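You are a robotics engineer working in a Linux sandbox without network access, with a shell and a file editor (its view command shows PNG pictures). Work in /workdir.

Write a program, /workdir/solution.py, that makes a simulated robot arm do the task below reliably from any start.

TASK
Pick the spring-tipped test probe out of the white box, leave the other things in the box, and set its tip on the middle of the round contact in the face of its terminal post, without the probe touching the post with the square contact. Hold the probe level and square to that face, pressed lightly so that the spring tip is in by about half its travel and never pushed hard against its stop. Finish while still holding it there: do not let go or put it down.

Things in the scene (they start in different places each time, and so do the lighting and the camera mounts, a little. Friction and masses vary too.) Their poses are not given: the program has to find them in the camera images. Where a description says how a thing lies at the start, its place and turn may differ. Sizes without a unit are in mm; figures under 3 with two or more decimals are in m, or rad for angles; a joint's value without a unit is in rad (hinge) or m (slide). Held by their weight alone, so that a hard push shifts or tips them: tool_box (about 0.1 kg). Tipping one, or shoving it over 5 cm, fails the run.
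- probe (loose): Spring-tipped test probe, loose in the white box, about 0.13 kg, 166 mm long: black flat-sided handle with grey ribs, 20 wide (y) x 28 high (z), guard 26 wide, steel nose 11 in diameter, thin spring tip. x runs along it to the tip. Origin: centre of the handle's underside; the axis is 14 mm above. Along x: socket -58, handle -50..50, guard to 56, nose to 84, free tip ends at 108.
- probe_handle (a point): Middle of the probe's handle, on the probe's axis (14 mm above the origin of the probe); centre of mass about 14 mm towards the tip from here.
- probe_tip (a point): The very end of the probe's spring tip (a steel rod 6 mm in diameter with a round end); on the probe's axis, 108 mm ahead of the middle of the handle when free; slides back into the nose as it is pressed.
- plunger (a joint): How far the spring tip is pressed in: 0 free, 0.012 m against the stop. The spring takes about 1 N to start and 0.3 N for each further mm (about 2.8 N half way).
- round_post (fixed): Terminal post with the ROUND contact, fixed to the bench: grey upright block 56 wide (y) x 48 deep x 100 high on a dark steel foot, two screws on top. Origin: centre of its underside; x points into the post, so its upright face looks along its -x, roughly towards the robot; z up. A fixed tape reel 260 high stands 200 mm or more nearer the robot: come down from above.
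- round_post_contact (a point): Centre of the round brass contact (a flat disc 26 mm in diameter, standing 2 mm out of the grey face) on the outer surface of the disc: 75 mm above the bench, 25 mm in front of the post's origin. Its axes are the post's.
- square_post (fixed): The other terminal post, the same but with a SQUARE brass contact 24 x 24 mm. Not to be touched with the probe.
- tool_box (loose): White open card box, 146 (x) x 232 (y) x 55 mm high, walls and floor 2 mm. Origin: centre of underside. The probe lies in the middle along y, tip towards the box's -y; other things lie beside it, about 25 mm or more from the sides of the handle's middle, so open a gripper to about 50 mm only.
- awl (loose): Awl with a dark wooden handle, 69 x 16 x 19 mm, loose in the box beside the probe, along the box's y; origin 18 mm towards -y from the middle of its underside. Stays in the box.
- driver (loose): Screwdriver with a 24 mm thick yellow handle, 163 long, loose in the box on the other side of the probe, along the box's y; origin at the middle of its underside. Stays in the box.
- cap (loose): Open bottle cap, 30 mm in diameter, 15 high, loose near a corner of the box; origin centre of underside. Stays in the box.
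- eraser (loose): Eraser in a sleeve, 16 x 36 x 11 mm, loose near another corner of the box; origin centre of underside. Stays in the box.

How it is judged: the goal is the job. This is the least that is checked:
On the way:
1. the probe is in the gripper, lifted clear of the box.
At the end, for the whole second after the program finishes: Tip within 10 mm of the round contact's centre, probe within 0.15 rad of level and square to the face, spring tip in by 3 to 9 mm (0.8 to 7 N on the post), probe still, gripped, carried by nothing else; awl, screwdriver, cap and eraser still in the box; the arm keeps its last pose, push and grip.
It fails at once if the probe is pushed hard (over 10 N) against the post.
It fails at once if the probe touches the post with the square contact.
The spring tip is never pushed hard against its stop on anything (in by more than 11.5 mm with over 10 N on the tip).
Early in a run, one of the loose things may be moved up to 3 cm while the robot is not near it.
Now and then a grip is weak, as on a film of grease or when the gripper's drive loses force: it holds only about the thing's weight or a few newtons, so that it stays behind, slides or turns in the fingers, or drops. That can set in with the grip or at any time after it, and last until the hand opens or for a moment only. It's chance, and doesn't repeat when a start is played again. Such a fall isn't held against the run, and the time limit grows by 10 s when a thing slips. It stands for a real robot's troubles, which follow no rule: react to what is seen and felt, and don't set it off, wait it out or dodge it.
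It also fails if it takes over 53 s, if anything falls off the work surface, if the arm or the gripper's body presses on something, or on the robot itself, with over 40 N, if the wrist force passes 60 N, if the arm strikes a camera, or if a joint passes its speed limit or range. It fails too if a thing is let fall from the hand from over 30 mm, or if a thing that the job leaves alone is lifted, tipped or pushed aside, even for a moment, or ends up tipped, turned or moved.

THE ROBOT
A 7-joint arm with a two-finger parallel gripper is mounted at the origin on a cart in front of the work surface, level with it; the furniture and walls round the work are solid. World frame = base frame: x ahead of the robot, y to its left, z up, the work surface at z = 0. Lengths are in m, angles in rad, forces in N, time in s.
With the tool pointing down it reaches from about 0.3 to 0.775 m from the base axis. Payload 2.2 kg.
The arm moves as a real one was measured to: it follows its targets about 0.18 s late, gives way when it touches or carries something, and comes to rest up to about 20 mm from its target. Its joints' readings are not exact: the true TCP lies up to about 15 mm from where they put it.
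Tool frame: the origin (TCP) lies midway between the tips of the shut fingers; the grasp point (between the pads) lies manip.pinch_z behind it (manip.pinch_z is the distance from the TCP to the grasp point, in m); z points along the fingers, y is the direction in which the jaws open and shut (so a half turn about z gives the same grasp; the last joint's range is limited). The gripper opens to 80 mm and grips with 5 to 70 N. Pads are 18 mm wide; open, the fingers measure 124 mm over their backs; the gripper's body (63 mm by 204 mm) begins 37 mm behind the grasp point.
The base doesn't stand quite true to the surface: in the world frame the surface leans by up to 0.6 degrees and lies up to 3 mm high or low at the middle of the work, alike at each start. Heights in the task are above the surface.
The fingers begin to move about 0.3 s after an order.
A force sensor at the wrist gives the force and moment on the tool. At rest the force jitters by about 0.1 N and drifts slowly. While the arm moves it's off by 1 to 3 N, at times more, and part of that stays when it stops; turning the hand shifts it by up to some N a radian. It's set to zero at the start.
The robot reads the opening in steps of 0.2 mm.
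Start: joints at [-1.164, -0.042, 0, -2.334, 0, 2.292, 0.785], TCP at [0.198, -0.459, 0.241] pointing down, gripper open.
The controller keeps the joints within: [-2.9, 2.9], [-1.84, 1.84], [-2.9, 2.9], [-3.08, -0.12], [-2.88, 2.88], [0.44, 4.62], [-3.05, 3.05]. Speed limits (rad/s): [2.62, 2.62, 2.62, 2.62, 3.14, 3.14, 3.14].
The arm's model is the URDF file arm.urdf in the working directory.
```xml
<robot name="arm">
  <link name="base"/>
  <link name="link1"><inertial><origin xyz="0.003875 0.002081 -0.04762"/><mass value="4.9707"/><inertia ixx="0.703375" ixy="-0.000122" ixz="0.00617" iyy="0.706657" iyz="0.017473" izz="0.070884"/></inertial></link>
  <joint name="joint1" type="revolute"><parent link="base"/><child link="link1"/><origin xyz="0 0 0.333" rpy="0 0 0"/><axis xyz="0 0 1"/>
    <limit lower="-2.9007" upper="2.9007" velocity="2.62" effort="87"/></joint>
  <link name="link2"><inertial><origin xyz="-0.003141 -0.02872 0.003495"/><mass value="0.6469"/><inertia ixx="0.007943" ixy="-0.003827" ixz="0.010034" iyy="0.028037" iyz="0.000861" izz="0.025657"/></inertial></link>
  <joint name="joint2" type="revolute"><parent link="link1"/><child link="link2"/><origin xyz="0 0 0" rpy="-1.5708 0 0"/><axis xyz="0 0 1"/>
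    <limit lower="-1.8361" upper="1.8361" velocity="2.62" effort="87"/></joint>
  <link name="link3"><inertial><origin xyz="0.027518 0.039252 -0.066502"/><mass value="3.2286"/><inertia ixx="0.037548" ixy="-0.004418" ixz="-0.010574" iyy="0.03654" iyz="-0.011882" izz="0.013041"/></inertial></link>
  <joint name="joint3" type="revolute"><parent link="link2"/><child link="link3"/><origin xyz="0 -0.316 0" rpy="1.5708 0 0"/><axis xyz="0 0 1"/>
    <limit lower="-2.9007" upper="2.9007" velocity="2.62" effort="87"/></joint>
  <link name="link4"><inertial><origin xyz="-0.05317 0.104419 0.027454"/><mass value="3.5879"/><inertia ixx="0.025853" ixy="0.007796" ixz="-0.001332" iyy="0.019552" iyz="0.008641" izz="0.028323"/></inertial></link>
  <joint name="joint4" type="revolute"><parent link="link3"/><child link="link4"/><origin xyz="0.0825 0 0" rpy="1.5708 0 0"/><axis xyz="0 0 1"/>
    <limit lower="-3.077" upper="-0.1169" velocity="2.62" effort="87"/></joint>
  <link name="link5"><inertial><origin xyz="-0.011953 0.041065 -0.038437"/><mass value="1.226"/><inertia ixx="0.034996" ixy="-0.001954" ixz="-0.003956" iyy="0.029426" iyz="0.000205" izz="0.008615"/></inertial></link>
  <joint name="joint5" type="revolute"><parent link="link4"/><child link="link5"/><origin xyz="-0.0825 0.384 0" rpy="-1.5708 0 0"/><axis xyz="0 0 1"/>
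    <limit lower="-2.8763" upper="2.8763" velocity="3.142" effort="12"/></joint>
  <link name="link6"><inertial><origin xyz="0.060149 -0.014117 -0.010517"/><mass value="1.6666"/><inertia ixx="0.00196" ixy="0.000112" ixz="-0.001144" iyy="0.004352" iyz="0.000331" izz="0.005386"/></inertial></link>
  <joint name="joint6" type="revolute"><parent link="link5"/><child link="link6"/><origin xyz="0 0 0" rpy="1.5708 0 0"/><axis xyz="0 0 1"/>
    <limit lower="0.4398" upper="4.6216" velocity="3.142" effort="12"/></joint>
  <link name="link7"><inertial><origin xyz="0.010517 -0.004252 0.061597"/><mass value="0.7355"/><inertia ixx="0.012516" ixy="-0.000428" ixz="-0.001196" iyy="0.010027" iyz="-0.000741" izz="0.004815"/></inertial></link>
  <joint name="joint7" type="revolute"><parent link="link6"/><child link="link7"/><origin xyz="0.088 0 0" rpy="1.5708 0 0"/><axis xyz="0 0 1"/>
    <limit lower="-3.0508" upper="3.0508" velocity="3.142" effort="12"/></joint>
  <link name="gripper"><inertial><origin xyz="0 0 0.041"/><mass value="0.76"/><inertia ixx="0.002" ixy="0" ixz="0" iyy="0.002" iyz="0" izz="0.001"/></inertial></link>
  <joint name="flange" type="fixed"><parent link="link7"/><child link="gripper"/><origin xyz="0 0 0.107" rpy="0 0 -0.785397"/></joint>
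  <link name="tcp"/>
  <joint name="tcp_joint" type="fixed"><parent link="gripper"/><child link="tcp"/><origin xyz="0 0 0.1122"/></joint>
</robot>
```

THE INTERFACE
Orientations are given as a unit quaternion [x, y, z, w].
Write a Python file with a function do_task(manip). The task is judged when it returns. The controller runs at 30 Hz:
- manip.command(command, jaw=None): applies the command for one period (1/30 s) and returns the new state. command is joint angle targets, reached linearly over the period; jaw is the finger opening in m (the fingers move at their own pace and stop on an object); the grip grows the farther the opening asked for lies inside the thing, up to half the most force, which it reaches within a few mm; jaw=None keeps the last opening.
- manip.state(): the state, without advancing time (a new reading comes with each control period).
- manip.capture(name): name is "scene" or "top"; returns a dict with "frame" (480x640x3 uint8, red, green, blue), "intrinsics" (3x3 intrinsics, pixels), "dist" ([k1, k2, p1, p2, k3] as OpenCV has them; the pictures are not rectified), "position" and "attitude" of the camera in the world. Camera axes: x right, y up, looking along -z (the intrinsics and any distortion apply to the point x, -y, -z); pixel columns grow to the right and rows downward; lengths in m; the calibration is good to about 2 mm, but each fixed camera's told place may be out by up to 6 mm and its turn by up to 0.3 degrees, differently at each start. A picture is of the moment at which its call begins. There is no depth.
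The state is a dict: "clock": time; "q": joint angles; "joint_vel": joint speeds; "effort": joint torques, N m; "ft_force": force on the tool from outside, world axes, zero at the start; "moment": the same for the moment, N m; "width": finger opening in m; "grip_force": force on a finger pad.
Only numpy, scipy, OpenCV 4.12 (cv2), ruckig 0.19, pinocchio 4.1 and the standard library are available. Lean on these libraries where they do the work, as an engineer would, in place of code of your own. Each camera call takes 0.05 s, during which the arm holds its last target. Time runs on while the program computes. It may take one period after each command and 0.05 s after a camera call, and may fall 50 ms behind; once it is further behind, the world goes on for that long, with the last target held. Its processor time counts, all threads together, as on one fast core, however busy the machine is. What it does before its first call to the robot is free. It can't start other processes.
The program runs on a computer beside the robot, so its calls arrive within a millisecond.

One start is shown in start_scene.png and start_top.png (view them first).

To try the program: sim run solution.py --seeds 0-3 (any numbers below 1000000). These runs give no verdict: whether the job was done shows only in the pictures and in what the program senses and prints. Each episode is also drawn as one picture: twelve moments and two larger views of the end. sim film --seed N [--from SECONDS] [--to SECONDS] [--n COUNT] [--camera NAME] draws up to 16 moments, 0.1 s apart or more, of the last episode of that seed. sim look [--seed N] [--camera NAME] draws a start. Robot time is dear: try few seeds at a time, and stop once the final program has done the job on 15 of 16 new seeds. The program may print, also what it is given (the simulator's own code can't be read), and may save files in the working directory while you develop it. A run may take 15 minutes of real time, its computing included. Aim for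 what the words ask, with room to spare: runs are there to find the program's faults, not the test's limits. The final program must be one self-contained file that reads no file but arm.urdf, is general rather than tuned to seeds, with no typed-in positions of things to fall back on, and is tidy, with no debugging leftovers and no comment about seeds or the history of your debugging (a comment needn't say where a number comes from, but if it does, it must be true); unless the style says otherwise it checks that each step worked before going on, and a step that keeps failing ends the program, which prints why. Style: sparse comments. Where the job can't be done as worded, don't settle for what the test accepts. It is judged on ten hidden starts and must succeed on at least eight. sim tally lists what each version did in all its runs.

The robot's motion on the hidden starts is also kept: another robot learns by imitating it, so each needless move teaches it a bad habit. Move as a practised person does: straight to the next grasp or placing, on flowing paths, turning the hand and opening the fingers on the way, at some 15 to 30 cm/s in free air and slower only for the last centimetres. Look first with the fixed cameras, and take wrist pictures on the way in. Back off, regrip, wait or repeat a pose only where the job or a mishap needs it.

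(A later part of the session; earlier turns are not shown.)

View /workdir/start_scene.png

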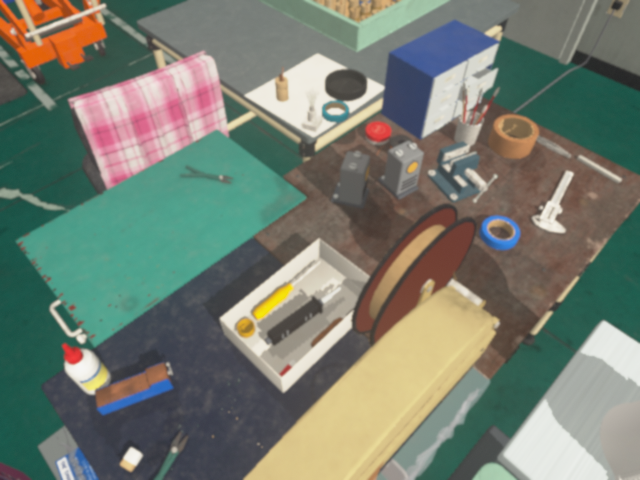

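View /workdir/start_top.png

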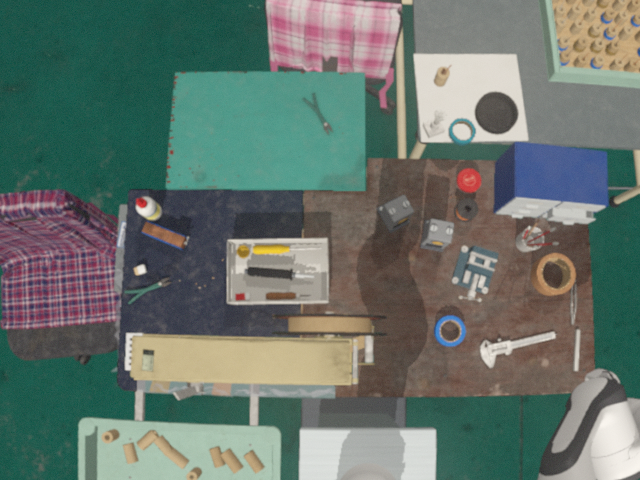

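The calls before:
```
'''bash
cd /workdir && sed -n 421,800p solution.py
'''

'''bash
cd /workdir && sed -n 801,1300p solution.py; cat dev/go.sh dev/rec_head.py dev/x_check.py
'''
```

```text
def side_gaps(view, T):
    """Distance from the handle's axis at T to the nearest coloured thing on its left and on its right."""
    along, across = np.meshgrid(np.arange(-12, 13, 2) * MM, np.arange(14, 60) * MM)
    gaps = []
    for side in (1, -1):
        plan = view.plan(T[2, 3], apply(T, np.dstack([along, side * across, 0 * along]))[..., :2])
        taken = ((plan[..., 0] - plan[..., 2]) / plan[..., 0].clip(60) > 0.5).sum(1) > 1
        gaps.append(across[taken.argmax() if taken.any() else -1, 0])
    return np.array(gaps)


CAP = pose((0.0895, 0.0722, 0.0028), yaw=-0.216)     # in the frame of link 6; the cap faces along its y
CAP_RADII = np.array([0.0349, 0, 0.0339])


def find_cap(view, T, reach):
    """Pixel of the centre of the wrist's cap, expected at pose T, from its dark-to-white rim."""
    a = np.linspace(0, 2 * np.pi, 48, endpoint=False)
    sight = (view.p - T[:3, 3]) @ T[:3, :3] / np.linalg.norm(view.p - T[:3, 3])
    if sight[1] < 0.8:
        a = a[np.cos(a) * sight[0] + np.sin(a) * sight[2] > 0]
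    rim, ahead = (view.project(apply(T, np.c_[np.cos(b), 0 * b, np.sin(b)] * CAP_RADII)) for b in (a, a + 0.01))
    centre = view.project(T[:3, 3])
    if sight[1] < 0.15 or (rim < 8).any() or (rim > np.array(view.image.shape[1::-1]) - 8).any():
        return None
    normal = (ahead - rim)[:, ::-1] * [1, -1]
    normal *= (np.sign(((rim - centre) * normal).sum(1)) / np.linalg.norm(normal, axis=1))[:, None]
    grey = view.image[..., 1].astype(np.float32)

    def sample(uv):
        return cv2.remap(grey, uv.astype(np.float32), None, cv2.INTER_LINEAR, borderMode=cv2.BORDER_REPLICATE)
    shifts = np.mgrid[-reach:reach + 1, -reach:reach + 1].reshape(2, -1).T
    at = rim + shifts[:, None]
    shift = 1.0 * shifts[np.minimum(sample(at + 1.5 * normal) - sample(at - 2 * normal), 90).mean(1).argmax()]
    depth = np.arange(-3.5, 3.6, 0.25)
    for _ in range(2):
        profile = sample((rim + shift)[:, None] + normal[:, None] * depth[:, None])
        slope = profile[:, 4:] - profile[:, :-4]
        weight = np.maximum(slope - 0.6 * slope.max(1, keepdims=True), 0) + 1e-9
        offset, good = weight @ depth[2:-2] / weight.sum(1), slope.max(1) > 15
        for limit in (1.5, 0.9, 0.7):
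            step = np.linalg.lstsq(normal[good], offset[good], rcond=None)[0]
            good &= np.abs(offset - normal @ step) < limit
            if good.mean() < 0.6:
                return None
        shift += step
    return centre + shift


# ---------------------------------------------------------------- calibration

class Survey:
    """Kalman filter over the errors of the joint readings, the cameras and the places of things."""
    JOINTS, CAP_PLACE = slice(0, 7), slice(7, 10)
    CAMERAS = {"scene": slice(10, 16), "top": slice(16, 22)}

    def __init__(self):
        self.x = np.zeros(22)
        self.cov = np.diag(np.r_[[0.005] * 7, [0.7 * MM] * 3, [0.003] * 12] ** 2)
        self.slots = {}

    def enter(self, name, value, sigma):
        n = len(self.x)
        self.x, self.cov = np.r_[self.x, value], np.pad(self.cov, (0, len(value)))
        self.cov[n:, n:] = np.diag(sigma) ** 2
        self.slots[name] = slice(n, len(self.x))

    def get(self, name, x=None):
        return (self.x if x is None else x)[self.slots[name]]

    def shift(self, view, p, x=None):
        """How far from p the view's own calibration puts a point that is at p."""
        error = (self.x if x is None else x)[self.CAMERAS[view.name]]
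        return error[:3] + pin.skew(error[3:]) @ (p - view.p)

    def as_seen(self, view, T):
        return pose(self.shift(view, T[:3, 3])) @ T

    def observe(self, view, uv, locate, sigma):
        """Takes in pixel uv of the point locate(x), unless it is far out."""
        states = self.x + 1e-4 * np.eye(len(self.x) + 1, len(self.x), -1)
        pixels = view.project([p + self.shift(view, p, x) for x, p in zip(states, map(locate, states))])
        H, surprise = (pixels[1:] - pixels[0]).T / 1e-4, uv - pixels[0]
        S = H @ self.cov @ H.T + sigma ** 2 * np.eye(2)
        if surprise @ np.linalg.solve(S, surprise) > 25:
            return False
        gain = self.cov @ H.T @ np.linalg.inv(S)
        self.x, self.cov = self.x + gain @ surprise, self.cov - gain @ H @ self.cov
        return True

    def add_point(self, name, sightings, height_sigma=0.003, sigma=0.35):
        """Enters a point from {view: where that view puts it}; False if the views disagree."""
        self.enter(name, np.mean(list(sightings.values()), 0) + [0, 0, BENCH_LEVEL], [0.05, 0.05, height_sigma])
        return all([self.observe(view, view.project(p), lambda x: self.get(name, x), sigma)
                    for view, p in sightings.items()])

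    def sight_wrist(self, view, state):
        def cap(x):
            return frame(state["q"] + x[self.JOINTS], "link6") @ pose(x[self.CAP_PLACE]) @ CAP
        uv = find_cap(view, self.as_seen(view, cap(self.x)), 14)
        speed = np.linalg.norm(jacobian(state["q"], "link6")[:3] @ state["joint_vel"])
        return uv is not None and self.observe(view, uv, lambda x: cap(x)[:3, 3], 0.4 + 5 * speed)


# ---------------------------------------------------------------- motion

class Stroke:
    """One jerk-limited step in the hand's polar coordinates. Overlapping strokes add up and so blend."""

    def __init__(self, step, start, speed=0.3, at_least=0.3):
        self.step, self.start = np.array(step, float), start
        length = max(np.linalg.norm(self.step[:3] * [1, 0.55, 1]), 0.2 * np.abs(self.step[3:]).max(), 1e-4)
        ask = ruckig.InputParameter(1)
        ask.target_position = [1.0]
        ask.max_velocity, ask.max_acceleration, ask.max_jerk = [speed / length], [0.8 / length], [4.0 / length]
        self.progress = ruckig.Trajectory(1)
        ruckig.Ruckig(1).calculate(ask, self.progress)
        self.duration = max(self.progress.duration, at_least)
        self.end = start + self.duration

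    def at(self, t):
        share = min(max((t - self.start) / self.duration, 0), 1)
        return self.step * self.progress.at_time(share * self.progress.duration)[0][0]


def only(axis, amount):
    return np.eye(7)[axis] * amount


class Arm:
    """Follows the sum of its strokes. The hand frame sits at the grasp point, z up and y along the jaws."""
    JOINT_SPRING, TOOL_SPRING = np.array([40, 30, 50, 25, 35, 25, 10.0]), np.repeat([400, 15.0], 3)
    JOINT_DAMPER, TOOL_DAMPER = np.array([4, 6, 5, 5, 3, 2, 1.0]), np.repeat([37, 2.0], 3)
    FRICTION = np.array([0.95, 1.1, 1.0, 1.05, 0.4, 0.6, 0.5])
    DELAY = 0.07

    def __init__(self, manip, survey):
        self.manip, self.survey = manip, survey
        self.state = manip.state()
        self.q = np.array(self.state["q"])
        self.offsets, self.trim = np.zeros(7), np.zeros(7)
        self.history, self.strokes = [(-1.0, self.q)], []
        self.jaw, self.weight, self.push = None, 3.0, np.zeros(3)
        self.called = time.process_time()
        self.now = self.state["clock"]
        self.tool = pose((0, 0, -manip.pinch_z), roll=np.pi)       # its own inverse
        self.origin = to_polar(self.hand(), self.q[2])

    def hand(self, q=None, x=None):
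        q, x = self.state["q"] if q is None else q, self.survey.x if x is None else x
        return frame(q + x[Survey.JOINTS], "tcp") @ self.tool

    def joints(self, hand, swivel):
        _, bearing, _, yaw = to_polar(hand, swivel)[:4]
        guess = np.array([bearing - 0.7 * swivel, 0.4, swivel, -2.1, 0, 2.5, joint7(bearing, yaw, swivel)])
        return solve_ik(hand @ self.tool, swivel, guess, 10)

    def planned(self, t, extra=()):
        return self.origin + sum(s.at(t) for s in [*self.strokes, *extra])

    def goal(self):
        return self.origin + sum(s.step for s in self.strokes)

    def end(self):
        return max([self.now] + [s.end for s in self.strokes])

    def add(self, step, start=None, **pace):
        self.strokes.append(Stroke(step, self.now if start is None else max(start, self.now), **pace))
        return self.strokes[-1]

    def halt(self):
        """Brakes, and forgets the rest of the plan."""
        here, speed = self.planned(self.now), (self.planned(self.now + DT) - self.planned(self.now)) / DT
        brake = Stroke(0.3 * speed, self.now, at_least=0.6)
        brake.start -= brake.duration / 2
        brake.end -= brake.duration / 2
        self.origin, self.strokes = here - brake.step / 2, [brake]

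    def stop_here(self):
        """Forgets the plan and lets the target fall back to where the hand really is."""
        self.origin, self.strokes = self.planned(self.now), []
        self.add(to_polar(self.hand(), self.origin[6]) - self.origin, at_least=0.2)

    def tick(self, lead=0.0):
        state = self.manip.state()
        self.now += min(state["clock"] - self.state["clock"], 0.06)     # the plan waits out any long stall
        self.state = state
        self.origin = self.origin + sum(s.step for s in self.strokes if s.end < self.now - DT)
        self.strokes = [s for s in self.strokes if s.end >= self.now - DT]
        self.offsets += 0.15 * (self.survey.x[Survey.JOINTS] - self.offsets)
        t = self.now + DT + lead
        before, q, after = (solve_ik(from_polar(x) @ self.tool, x[6], self.q + self.offsets) - self.offsets
                            for x in (self.planned(t + d) for d in (-DT, 0, DT)))
        self.q, self.history = q, self.history[-12:] + [(t, q)]
        times, past = zip(*self.history)
        error = np.array([np.interp(self.now - self.DELAY, times, c) for c in np.transpose(past)]) - self.state["q"]
        speed, accel = (after - before) / (2 * DT), (after + before - 2 * q) / DT ** 2

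        # The arm acts as a damped spring with dry friction: offset the target by the torque it needs.
        J = jacobian(q, "gripper")
        spring = np.diag(self.JOINT_SPRING) + J.T * self.TOOL_SPRING @ J
        damper = np.diag(self.JOINT_DAMPER) + J.T * self.TOOL_DAMPER @ J
        self.trim = np.clip(self.trim + 2.5 * DT * spring @ error, -5, 5)
        torque = damper @ speed + pin.crba(MODEL, DATA, q) @ accel + J[2] * self.weight + self.trim
        torque += jacobian(q, "tcp")[:3].T @ self.push
        torque += 0.8 * self.FRICTION * np.tanh((speed + 6 * error) / 0.008)
        self.state = self.manip.command(q + 0.3 * error + np.linalg.solve(spring, torque), self.jaw)
        self.now += DT
        self.called = time.process_time()

    def pulse(self):
        if self.strokes and time.process_time() - self.called > 0.022:
            self.tick()

    def capture(self, name):
        """A picture, and the state at its moment."""
        self.tick(lead=0.025)
        state, shot = self.state, self.manip.capture(name)
        self.called = time.process_time()
        return View(name, shot, self.pulse), state


# ---------------------------------------------------------------- clearance

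def spheres(*rows):
    return np.array(rows) * MM


ARM_SPHERES = {
    "link5": spheres((0, 80, -45, 42), (0, 75, -90, 40), (0, 55, -150, 45), (0, 10, -220, 60)),
    "link6": spheres(*((0, 0, z, 47) for z in (18, -5, -28, -50, -70, -86)), (88, 15, 0, 48), (88, -30, 0, 46)),
    "tcp": spheres((0, 0, -135, 46), *((0, y, z, 28) for y in range(-78, 79, 26) for z in (-72, -98)),
                   *((0, y, z, 12) for y in (-21, 21) for z in (-10, -23, -36)))}
PROBE_SPHERES = spheres(*((x, 0, 0, 10) for x in range(-48, 47, 4)), (53, 9, 0, 4), (53, -9, 0, 4),
                        *((x, 0, 0, 6) for x in range(58, 104, 5)))


def placed(T, balls):
    return np.c_[apply(T, balls[:, :3]), balls[:, 3]]


def arm_spheres(q):
    return np.vstack([placed(frame(q, name), balls) for name, balls in ARM_SPHERES.items()])


def gap(outside, balls):
    """Least distance of the spheres from a shape, given how far their centres lie outside each of its sides."""
    return (np.linalg.norm(np.maximum(outside, 0), axis=1) + np.minimum(outside.max(1), 0) - balls[:, 3]).min()


def reel_gap(centre, balls):
    d = balls[:, :3] - centre
    return gap(np.c_[np.abs(d[:, 0]) - 0.021, np.hypot(d[:, 1], d[:, 2]) - 0.12], balls)


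def post_gap(T, balls):
    return gap(np.abs(apply(np.linalg.inv(T), balls[:, :3]) - [0, 0, 0.05]) - [0.024, 0.028, 0.053], balls)


def grip(along, pitch, flip):
    """The hand's pose in the probe's frame."""
    return pose((along, 0, GRIP_RISE), pitch=pitch) @ pose(yaw=flip)


Way = collections.namedtuple("Way", "along pitch flip lean pick_swivel skew standoff dip post_swivel")
WAYS_IN = ((0.012, 0), (0.007, 0), (0.007, 0.45))       # standoff and nose-down pitch, roomiest first


def crowding(distance, wanted):
    return (max(wanted - distance, 0) / 0.004) ** 2


# ---------------------------------------------------------------- the job

class Job:
    def __init__(self, manip):
        self.survey = Survey()
        self.arm = Arm(manip, self.survey)
        self.turns = {}
        self.way = self.grasp_q = None
        self.opening = 0.038
        self.cameras = itertools.cycle(("top", "scene"))
        self.sightings = {"top": 0, "scene": 0}
        self.doubts = self.weak_for = 0
        self.fell = self.laying_down = False

    # -------- where things are

    def post(self, name):
        return pose(self.survey.get(name)) @ self.turns[name] @ pose((0, 0, -0.09))

    def probe(self, x=None):
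        return pose(self.survey.get("probe", x)) @ self.turns["probe"]

    def held(self, x=None):
        """The probe's pose in the hand; the pads centre it and square it up."""
        flip = pose(yaw=self.way.flip)
        T = np.linalg.inv(self.arm.hand(self.grasp_q, x) @ flip) @ self.probe(x)
        dx, dz, yaw, pitch = self.survey.get("seat", x)
        return flip @ pose((dx, 0, dz), yaw, pitch) @ pose((T[0, 3], 0, T[2, 3]), pitch=-np.arcsin(T[2, 0]))

    def tip_pose(self, depth, skew, pitch=0.0):
        """The probe's pose with its free tip `depth` beyond the contact."""
        return self.post("round") @ pose(CONTACT_AT, skew) @ pose((depth, 0, 0), pitch=pitch) @ pose((-TIP, 0, 0))

    def press_pose(self, depth, pitch=0.0):
        return self.tip_pose(depth, self.way.skew, pitch) @ np.linalg.inv(self.held())

    def grasp_pose(self):
        way = self.way
        over_rim = max(0.073 * abs(way.lean) + 0.02 * way.pitch - 0.003, 0)     # a tilted body dips towards the rim
        return self.probe() @ pose((0, self.aside, over_rim), roll=way.lean) @ grip(way.along, way.pitch, way.flip)

    def side_room(self, along):
        """Room for a finger's inner face to stand off the probe's axis, left and right."""
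        T = self.survey.as_seen(self.overhead, self.probe()) @ pose((along, 0, 0))
        return side_gaps(self.overhead, T) - FINGER

    def hidden(self, view, state, place):
        """Mask of where the arm, the posts and the reel may hide a thing at `place`."""
        mask = np.zeros(view.image.shape[:2], np.uint8)
        balls = arm_spheres(state["q"] + self.survey.x[Survey.JOINTS])
        for *p, radius in balls:
            p = p + self.survey.shift(view, np.array(p))
            size = 1.05 * radius * view.K[0, 0] / ((p - view.p) @ view.R[:, 2]) + 3
            cv2.circle(mask, view.project(p).astype(int), int(size), 1, -1)
        screens = [(REEL, pose(self.survey.get("reel")))]
        screens += [(POST_OUTLINE, T) for T in map(self.post, CONTACTS) if in_front(view, T[:3, 3], place)]
        for solid, T in screens:
            fill_hull(mask, view.project(apply(self.survey.as_seen(view, T), solid.points)))
        return mask

    def find_things(self):
        views = self.first = {name: self.arm.capture(name)[0] for name in ("scene", "top")}
        self.survey.add_point("reel", {views["top"]: find_reel(views["top"])}, sigma=0.7)
        spots = spot_posts(views)
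        posts = [{view: fit_post(view, a[name], b[name]) for name, view in views.items()}
                 for a, b in (spots, spots[::-1])]
        votes = [sum(roundness(view, T) for view, T in post.items()) for post in posts]
        if abs(votes[0] - votes[1]) < 15:
            raise Failure("could not tell the round contact from the square one")
        for name, k in zip(("square", "round"), np.argsort(votes)):
            self.turns[name] = pose(yaw=np.mean([angles(T)[0] for T in posts[k].values()]))
            if not self.survey.add_point(name, {view: apply(T, (0, 0, 0.09)) for view, T in posts[k].items()}):
                raise Failure("the cameras disagree about the posts")
        rough, _ = spot_probe(views["top"])
        found = {view: find_probe_in_box(view, rough) for view in views.values()}
        if any(T is None for T in found.values()) or not self.enter_probe(found):
            raise Failure("could not find the probe in the box")
        self.first_probe, self.overhead = found, views["top"]

    def enter_probe(self, found, height_sigma=0.003, sigma=0.35):
        self.turns["probe"] = pose((0, 0, 0), *angles(sum(found.values()))[:2])
        return self.survey.add_point("probe", {view: T[:3, 3] for view, T in found.items()}, height_sigma, sigma)

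    def find_fallen_probe(self):
        """Takes the arm out of the cameras' way and searches the whole bench."""
        arm = self.arm
        start = self.rise(0.2)
        here = arm.goal()
        aside = min(here[1], 0.1) - 0.55
        self.travel(from_polar([0.52, aside, 0.2, here[3] + aside - here[1] - 0.7 * here[6], 0, 0]), 0, start)
        self.run(arm.end() - 0.1)
        views = {name: arm.capture(name)[0] for name in self.first}
        self.run(arm.end())
        rough = search_probe(views, {name: probe_evidence(views[name], before, self.first_probe[before])
                                     for name, before in self.first.items()})
        if rough is None:
            raise Failure("could not find the fallen probe")
        rough = pose(-self.survey.shift(views["top"], rough[:3, 3])) @ rough
        found = {}
        for view in (views["top"], views["scene"]):
            T = fit_probe(view, self.survey.as_seen(view, rough), self.hidden(view, arm.state, rough[:3, 3]))
            if view.name == "top" or np.linalg.norm((self.survey.as_seen(view, rough) - T)[:3, 3]) < 0.01:
                found[view] = T
        self.enter_probe(found, 0.004, 1.0)
        self.overhead = views["top"]
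        print("fallen", len(found), self.probe()[:3, 3].round(3), angles(self.probe()).round(2))

    def follow_probe(self, view, state):
```

```text
        """Takes up the probe's new place if it no longer lies where it was seen; True if so."""
        expected = self.survey.as_seen(view, self.probe())
        near = np.r_[expected[:2, 3], angles(expected)[0]]
        T = find_probe_in_box(view, near, self.hidden(view, state, expected[:3, 3]))
        if T is None:
            raise Mishap("the probe is not where it lay")
        ray = T[:3, 3] - view.p
        change = view.p + ray * (expected[2, 3] - view.p[2]) / ray[2] - expected[:3, 3]
        print("recheck", (change * 1e3).round(1), round(wrap(angles(T)[0] - angles(expected)[0]), 3))
        if np.linalg.norm(change) < 0.002 and abs(wrap(angles(T)[0] - angles(expected)[0])) < 0.04:
            return False
        self.survey.x[self.survey.slots["probe"]] += change
        self.turns["probe"] = pose(yaw=angles(T)[0])
        return True

    # -------- planning

    def plan(self):
        """Chooses the grip, the elbow and the way in that leave room at the box and at the post."""
        arm, reel, square = self.arm, self.survey.get("reel"), self.post("square")
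        outward = np.sign(self.probe()[:2, 1] @ self.probe()[:2, 3])

        def posture(hand, others):
            """(cost, swivel, room) for the hand as it is, and half a turn round."""
            arm.pulse()
            options = [], []
            for swivel in (0, -0.3, 0.3, -0.6, 0.6, -0.9, 0.9, -1.2, 1.2):
                cost = (swivel / 0.5) ** 2
                if all(way and min(way)[0] < cost for way in options):
                    break
                q = arm.joints(hand, swivel)
                balls = arm_spheres(q)
                room = min([reel_gap(reel, balls)] + [post_gap(T, balls) for T in others])
                for way, q7 in zip(options, (q[6], wrap(q[6] + np.pi))):
                    way.append((cost + crowding(room, 0.01) + (max(abs(q7) - 2.75, 0) / 0.06) ** 2, swivel, room))
            return [min(way) for way in options]

        entries = []
        for skew, (standoff, dip) in itertools.product(MAX_SKEW * np.array([0, -0.5, 0.5, -1, 1]), WAYS_IN):
            path = [self.tip_pose(HALF_TRAVEL, skew), self.tip_pose(-standoff, skew, dip)]
            balls = np.vstack([placed(T, PROBE_SPHERES) for T in path + [pose((0, 0, 0.04)) @ path[1]]])
            rooms = post_gap(square, balls), reel_gap(reel, balls)
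            if rooms[0] > 0.002 and rooms[1] > -0.003:
                cost = 4 * (skew / MAX_SKEW) ** 2 + 300 * (WAYS_IN[0][0] - standoff) + 12 * dip
                entries.append((cost + crowding(rooms[0], 0.012) + crowding(rooms[1], 0.008), skew, standoff, dip, path))
        if not entries:
            raise Failure("the square post or the reel stands where the probe would have to be held")

        best, flipped = (np.inf,), bool(self.way and self.way.flip)
        for along, pitch in itertools.product(BALANCE + MM * np.array([0, 11, -12, 22, -24, -36, -48]), (0, 0.12, 0.24)):
            base = ((along - BALANCE) / 0.022) ** 2 + (pitch / 0.1) ** 2 + crowding(self.side_room(along).min(), 0.018)
            if base + min(entries)[0] > best[0]:
                continue
            hold = grip(along, pitch, 0)
            picks = []
            for lean in -outward * np.array([0, 0.04, 0.08] if pitch < 0.2 else [0, 0.04]):
                ways = posture(self.probe() @ pose(roll=lean) @ hold, [square, self.post("round")])
                picks.append([(cost + (lean / 0.04) ** 2, swivel, room, lean) for cost, swivel, room in ways])
            picks = [min(way) for way in zip(*picks)]
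            for cost, skew, standoff, dip, path in sorted(entries):
                fingers = np.vstack([placed(T @ hold @ arm.tool, ARM_SPHERES["tcp"]) for T in path])
                cost += base + crowding(post_gap(square, fingers), 0.008)
                if cost + min(picks)[0] > best[0]:
                    continue
                for k, put in enumerate(posture(self.tip_pose(0 if dip else -standoff, skew) @ hold, [])):
                    room = min(picks[k][2], put[2], post_gap(square, fingers))
                    way = Way(along, pitch, k * np.pi, picks[k][3], picks[k][1], skew, standoff, dip, put[1])
                    best = min(best, (cost + picks[k][0] + put[0] + (3 if self.way else 0.5) * (k != flipped), room, way, picks[k][2], put[2]))
        print("plan", np.round(best[:2], 3), np.round(best[2], 3), np.round(best[3:], 3))
        if best[1] < -0.006:
            raise Failure("no room for the hand beside the posts and the reel")
        self.way, self.aside = best[2], 0.0

    # -------- moving

    def look(self, name):
        view, state = self.arm.capture(name)
        self.sightings[name] += self.survey.sight_wrist(view, state)
        if self.grasp_q is not None and name == "scene":
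            self.check_seat(view, state)
        return view, state

    def run(self, until, looks=0.0, bump=0.0):
        """Follows the plan up to a time, looking every `looks` seconds. False if the hand ran into something."""
        arm = self.arm
        due = arm.now
        while arm.now < until:
            if looks and arm.now >= due:
                self.look(next(self.cameras))
                due = arm.now + looks
            else:
                arm.tick()
            self.check_grip()
            if bump and np.linalg.norm(arm.state["ft_force"] - self.tare) > bump:
                arm.stop_here()
                return False
        return True

    def aim(self, hand, swivel, rise=0.0, **pace):
        return self.arm.add(to_polar(hand, swivel) + only(2, rise) - self.arm.goal(), **pace)

    def rise(self, height=CARRY_HEIGHT):
        """Starts straight up; returns the time from which the hand may move sideways."""
        return self.arm.add(only(2, max(height - self.arm.goal()[2], 0)), speed=0.25).end - 0.35

    def travel(self, hand, swivel, start, height=CARRY_HEIGHT):
        """Crosses to above a pose, bowing outwards if the reel is in the way."""
        arm, reel = self.arm, self.survey.get("reel")
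        goal = to_polar(hand, swivel)
        goal[2] = max(height, goal[2] + 0.04)
        cross = Stroke(goal - arm.goal(), max(start, arm.now))
        options = []
        for bow in (0, 0.03, 0.06, 0.09):
            half = 0.5 * cross.duration
            strokes = [cross] if not bow else [cross, Stroke(only(0, bow), cross.start, at_least=half),
                                               Stroke(only(0, -bow), cross.start + half + 2 * bow, at_least=half)]
            gaps = []
            for t in np.linspace(cross.start, strokes[-1].end, 14):
                x = arm.planned(t, strokes)
                balls = arm_spheres(arm.joints(from_polar(x), x[6]))
                if self.grasp_q is not None:
                    balls = np.vstack([balls, placed(from_polar(x) @ self.held(), PROBE_SPHERES)])
                gaps.append(reel_gap(reel, balls))
            options.append((min(gaps), strokes))
            if min(gaps) > min(0.015, gaps[0] - MM, gaps[-1] - MM):
                break
        print("bow", [round(a, 3) for a, _ in options])
        arm.strokes += max(options, key=lambda option: option[0])[1]

    def weigh(self, samples):
        """Mean force and moment over the next periods."""
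        readings = []
        for _ in range(samples):
            self.run(self.arm.now + DT / 2)
            readings.append([self.arm.state["ft_force"], self.arm.state["moment"]])
        return np.mean(readings, 0)

    # -------- watching the grip

    def check_grip(self):
        if self.grasp_q is None:
            return
        state = self.arm.state
        if state["width"] < EMPTY:
            raise Mishap("the probe slipped out of the fingers")
        self.weak_for = self.weak_for + 1 if state["grip_force"] < 20 else 0
        if self.weak_for > 6 and not self.laying_down:
            raise Mishap("the grip has gone weak")

    def sight_end(self, view, state, outline):
        """Finds one end of the held probe. None if it is hidden, else whether it is where it should be."""
        def locate(x):
            return apply(self.arm.hand(state["q"], x) @ self.held(x), outline.mean(0))
        T = self.survey.as_seen(view, self.arm.hand(state["q"]) @ self.held())
        points = apply(T, outline)
        hidden = self.hidden(view, state, points.mean(0))
        u, v = view.project(points).astype(int).clip(0, np.array(hidden.shape[::-1]) - 1).T
        if T[2, 3] < self.probe()[2, 3] + 0.015 or hidden[v, u].mean() > 0.15:
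            return None
        pixel = view.R[:, :2] * np.linalg.norm(view.p - T[:3, 3]) / view.K[0, 0]
        shift, colours = fit(view, view.window(points, 12), lambda x: probe_parts(view, pose(pixel @ x) @ T),
                             np.zeros(2), [0.6, 0.6], hidden)
        speed = np.linalg.norm(jacobian(state["q"], "tcp")[:3] @ state["joint_vel"])
        print("seat", round(state["clock"], 2), "rear" if outline is PROBE_REAR else "NOSE", shift.round(1), colours[3:].max(1).round())
        coloured = colours[3].max() < 30 if outline is PROBE_REAR else colours[4].min() > 60
        return (coloured and np.linalg.norm(shift) < 2.6
                and self.survey.observe(view, view.project(points.mean(0)) + shift, locate, 0.8 + 3 * speed))

    def check_seat(self, view, state):
        seated = self.sight_end(view, state, PROBE_REAR)
        self.sight_end(view, state, PROBE_NOSE)
        if seated is not None:
            self.doubts = 0 if seated else self.doubts + 1
        if self.doubts > 1:
            raise Mishap("the probe has shifted in the fingers")

    # -------- the steps

    def approach(self):
        """Goes to just above the probe, with a last look at it and at the wrist on the way."""
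        arm = self.arm
        arm.tick()
        risen = self.rise()
        self.travel(self.grasp_pose(), self.way.pick_swivel, risen)
        arm.jaw = self.opening
        if arm.end() - arm.now > 2 and not self.fell:
            self.run(arm.end() - 1.3)
            self.overhead, _ = self.look("top")
        self.run(arm.end() - 0.75)
        self.look("top")
        self.run(max(arm.end() - 0.55, risen + 0.15))
        if not self.fell and self.follow_probe(*self.look("scene")):
            self.plan()
            self.travel(self.grasp_pose(), self.way.pick_swivel, arm.now)
        half = 0.014 if self.fell else 0.01         # a fallen probe may lie on its side
        play = np.clip((self.side_room(self.way.along) - half) / 2, 0.003, 0.009)
        self.opening, self.aside = 2 * half + play.sum(), (play[0] - play[1]) / 2
        arm.jaw = self.opening
        print("play", play)
        down = self.aim(self.grasp_pose(), self.way.pick_swivel, 0.03, start=arm.end() - 0.35, speed=0.18)
        self.run(down.end - 0.3, 0.12)
        if min(self.sightings.values()) < 1:
            raise Mishap("the wrist was not seen by both cameras")

    def pick(self):
        arm = self.arm
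        self.tare = arm.state["ft_force"]
        down = self.aim(self.grasp_pose(), self.way.pick_swivel, speed=0.05)
        if self.run(down.end - 0.25, 0.2, bump=6):
            arm.jaw = 0.0
            self.run(down.end, bump=6)
        if arm.goal()[2] > self.grasp_pose()[2, 3] + 0.004:
            arm.jaw = self.opening
            raise Mishap("the hand met something on the way down")
        if not self.close():
            arm.jaw = self.opening
            self.run(arm.now + 0.5)
            if not self.close():
                raise Mishap("the fingers did not close firmly on the handle")
        print("grip", arm.now, arm.state["width"], arm.state["grip_force"], arm.state["ft_force"] - self.tare, (arm.hand()-self.grasp_pose())[:3,3].round(4))
        self.survey.enter("seat", np.zeros(4), [0.7 * MM, 0.7 * MM, 0.012, 0.01])
        self.grasp_q, self.doubts = arm.state["q"], 0
        arm.weight += PROBE_WEIGHT

    def close(self):
        arm = self.arm
        arm.jaw, deadline, firm = 0.0, arm.now + 0.9, 0
        while firm < 2 and arm.now < deadline:
            arm.tick()
            firm = firm + 1 if arm.state["grip_force"] > 25 else 0
        return firm == 2 and 0.017 < arm.state["width"] < 0.031

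    def ready_pose(self):
        return self.press_pose(-self.way.standoff, self.way.dip)

    def carry(self):
        arm, swivel = self.arm, self.way.post_swivel
        self.travel(self.ready_pose(), swivel, self.rise())
        while arm.now < arm.end() - 0.4:
            self.run(arm.now + (0 if self.doubts else min(arm.end() - 0.35 - arm.now, 0.3)))
            self.look("scene")
        self.tare = arm.state["ft_force"]
        down = self.aim(self.ready_pose(), swivel, start=arm.end() - 0.2, speed=0.12)
        if not (self.run(down.end - 0.25, 0.12, bump=6) and self.run(self.aim(self.ready_pose(), swivel).end, 0.12, bump=6)):
            raise Mishap("the probe met something on the way down")
        if self.doubts:
            self.look("scene")
        print("held", self.held()[:3, 3].round(4), arm.now)

    def touch(self):
        """Creeps forward until the tip's first touch shows in the wrist moment; returns the depth there."""
        arm, way = self.arm, self.way
        self.tare, moment = self.weigh(5)
        creep = self.aim(self.press_pose(0.008, way.dip), way.post_swivel, speed=0.015)
        while arm.now < creep.end + 0.2:
            before = self.tip_depth()
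            if np.linalg.norm(self.weigh(1)[1] - moment) > 0.085:
                arm.halt()
                return before
        raise Mishap("the tip did not meet the contact")

    def tip_depth(self):
        tip = apply(self.arm.hand() @ self.held(), (TIP, 0, 0))
        return apply(np.linalg.inv(self.tip_pose(0, self.way.skew)), tip)[0] - TIP

    def press(self):
        arm, way = self.arm, self.way
        axis = self.tip_pose(0, way.skew)[:3, 0]
        wanted = SPRING_START + SPRING_RATE * HALF_TRAVEL
        face = self.touch()
        print("face", round(face * 1e3, 1))
        if abs(face) > 0.007:
            raise Mishap("the tip touched too far from where the contact should be")
        depth, arm.push = face + HALF_TRAVEL, 0.8 * wanted * axis
        for _ in range(2):
            stroke = self.aim(self.press_pose(depth), way.post_swivel, speed=0.08, at_least=0.5)
            if not self.run(stroke.end + 0.3, bump=6.5):
                raise Mishap("the probe met too much resistance")
            force = (self.tare - self.weigh(8)[0]) @ axis
            print("force", round(force, 2), round((self.tip_depth() - face) * 1e3, 1), (arm.state["ft_force"] - self.tare).round(1))
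            if abs(force - wanted) < 0.5 + 1.5 * way.dip:
                return force
            depth = self.tip_depth() + np.clip((wanted - force) / SPRING_RATE, -0.003, 0.003)
        raise Mishap("the push does not build up, so the probe is sliding in the fingers")

    def put_back(self):
        """Lays a badly held probe down where it was picked up."""
        arm, way = self.arm, self.way
        rest = self.probe() @ pose(roll=way.lean) @ np.linalg.inv(self.held())
        if np.linalg.norm((arm.hand() - self.press_pose(0))[:3, 3]) < 0.025:
            self.run(self.aim(self.ready_pose(), way.post_swivel, speed=0.08).end - 0.1)
        if np.linalg.norm((arm.hand() - rest)[:2, 3]) > 0.01:
            self.travel(rest, way.pick_swivel, self.rise())
            self.run(arm.end() - 0.2)
        self.tare = arm.state["ft_force"]
        self.run(self.aim(rest, way.pick_swivel, 0.001, speed=0.08).end, bump=5)

    def recover(self):
        """Leaves the hand empty and the probe's place known."""
        arm = self.arm
        arm.halt()
        arm.push, self.laying_down = np.zeros(3), True
        if self.grasp_q is None:
            self.fell = True
        else:
            try:
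                if arm.state["width"] > EMPTY:
                    self.put_back()
            except Mishap as mishap:
                print(f"Mishap: {mishap}.")
                arm.halt()
            moved = (arm.hand() - arm.hand(self.grasp_q))[:3, 3]
            self.fell |= np.linalg.norm(moved[:2]) > 0.015 or moved[2] > 0.08
            self.grasp_q, arm.weight = None, arm.weight - PROBE_WEIGHT
        if arm.jaw == 0 and arm.state["width"] > EMPTY:
            arm.jaw = self.opening
            self.run(arm.now + 0.5)
        self.laying_down = False
        if self.fell:
            self.find_fallen_probe()


def do_task(manip):
    job = Job(manip)
    try:
        job.find_things()
        for attempt in range(1, ATTEMPTS + 1):
            job.plan()
            try:
                job.approach()
                job.pick()
                job.carry()
                print(f"Holding the tip on the round contact with {job.press():.1f} N.")
                return
            except Mishap as mishap:
                print("Mishap:", mishap, job.arm.state["clock"])
                if attempt < ATTEMPTS:
                    job.recover()
        raise Failure(f"{ATTEMPTS} attempts failed")
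    except Failure as reason:
        print("Stopped:", reason)
#!/bin/bash
# usage: go.sh "seeds" [extra.py]
cd /workdir; cat solution.py dev/rec_head.py $2 > dev/rec.py
for s in $1; do sim run dev/rec.py --seeds $s | grep -v '^1 run'; mv log/last.pkl log/r$s.pkl; done


import pickle as _pk, os as _os
class _Rec:
    def __init__(s, m): s.m=m; s.pinch_z=m.pinch_z; s.log=[]; s.shots=[]; s.ev=[]
    def state(s): return s.m.state()
    def command(s, c, jaw=None):
        jaw=_hook(s,jaw)
        r=s.m.command(c,jaw); s.log.append((np.array(c),jaw,r,_J[0].arm.planned(_J[0].arm.now+1/30-.07),_J[0].survey.x[:22].copy())); return r
    def capture(s, n):
        st=s.m.state(); r=s.m.capture(n); s.shots.append((n,st,r)); s.ev.append(_snap()); return r
def _hook(s,jaw): return jaw
def _snap():
    j=_J[0]
    try: return dict(x=j.survey.x.copy(),tool=j.arm.tool,held=j.held() if j.grasp_q is not None else 1/0,cov=j.survey.cov.copy(),round=j.post('round'))
    except Exception: return dict(x=j.survey.x.copy(),tool=j.arm.tool)
_J=[None]; _init=Job.__init__
def _i(self,m): _J[0]=self; _init(self,m)
Job.__init__=_i
_do=do_task
def _after(j): pass
def do_task(m):
    r=_Rec(m)
    try: _do(r); _after(_J[0])
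    finally:
        if len(r.shots)>60:
            for n,st,c in r.shots[2:]: c['frame']=cv2.imencode('.jpg',c['frame'],[1,97])[1]
        _pk.dump(dict(log=r.log,shots=r.shots,ev=r.ev,slots=_J[0].survey.slots,turns=_J[0].turns),open('log/last.pkl','wb'))
def _after(j):
    # development only: measure the tip's aim by touching the post's top and side with the rod
    a=j.arm;w=j.way
    if j.grasp_q is None or w.dip: return
    a.push=np.zeros(3);j.laying_down=True
    def go(d,y,z,**k): return j.aim(pose(j.post('round')[:3,:3]@[0,y,z])@j.press_pose(d),w.post_swivel,**k)
    def tip(): return apply(np.linalg.inv(j.post('round')),apply(a.hand()@j.held(),(TIP-.008,0,0)))
    def feel(d,y,z):
        j.run(a.end()+.2);m=j.weigh(4)[1];go(d,y,z,speed=.008)
        while a.now<a.end():
            p=tip()
            if np.linalg.norm(j.weigh(1)[1]-m)>.06: a.halt();return p
        return p*np.nan
    side=-np.sign(apply(np.linalg.inv(j.post('round')),j.survey.get('square'))[1])
    j.run(go(-.005,0,0).end);j.run(go(-.005,0,.036).end);go(.014,0,.036);z=feel(.014,0,.02)[2]-.103
    j.run(go(.014,0,.036).end);j.run(go(.014,side*.039,.036).end);go(.014,side*.039,.01);y=feel(.014,side*.022,.01)[1]-side*.031
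    go(.014,side*.039,.01);j.run(a.end())
    print('AIM ERROR mm: y %.1f z %.1f'%(-y*1e3,-z*1e3),'side',side)
```

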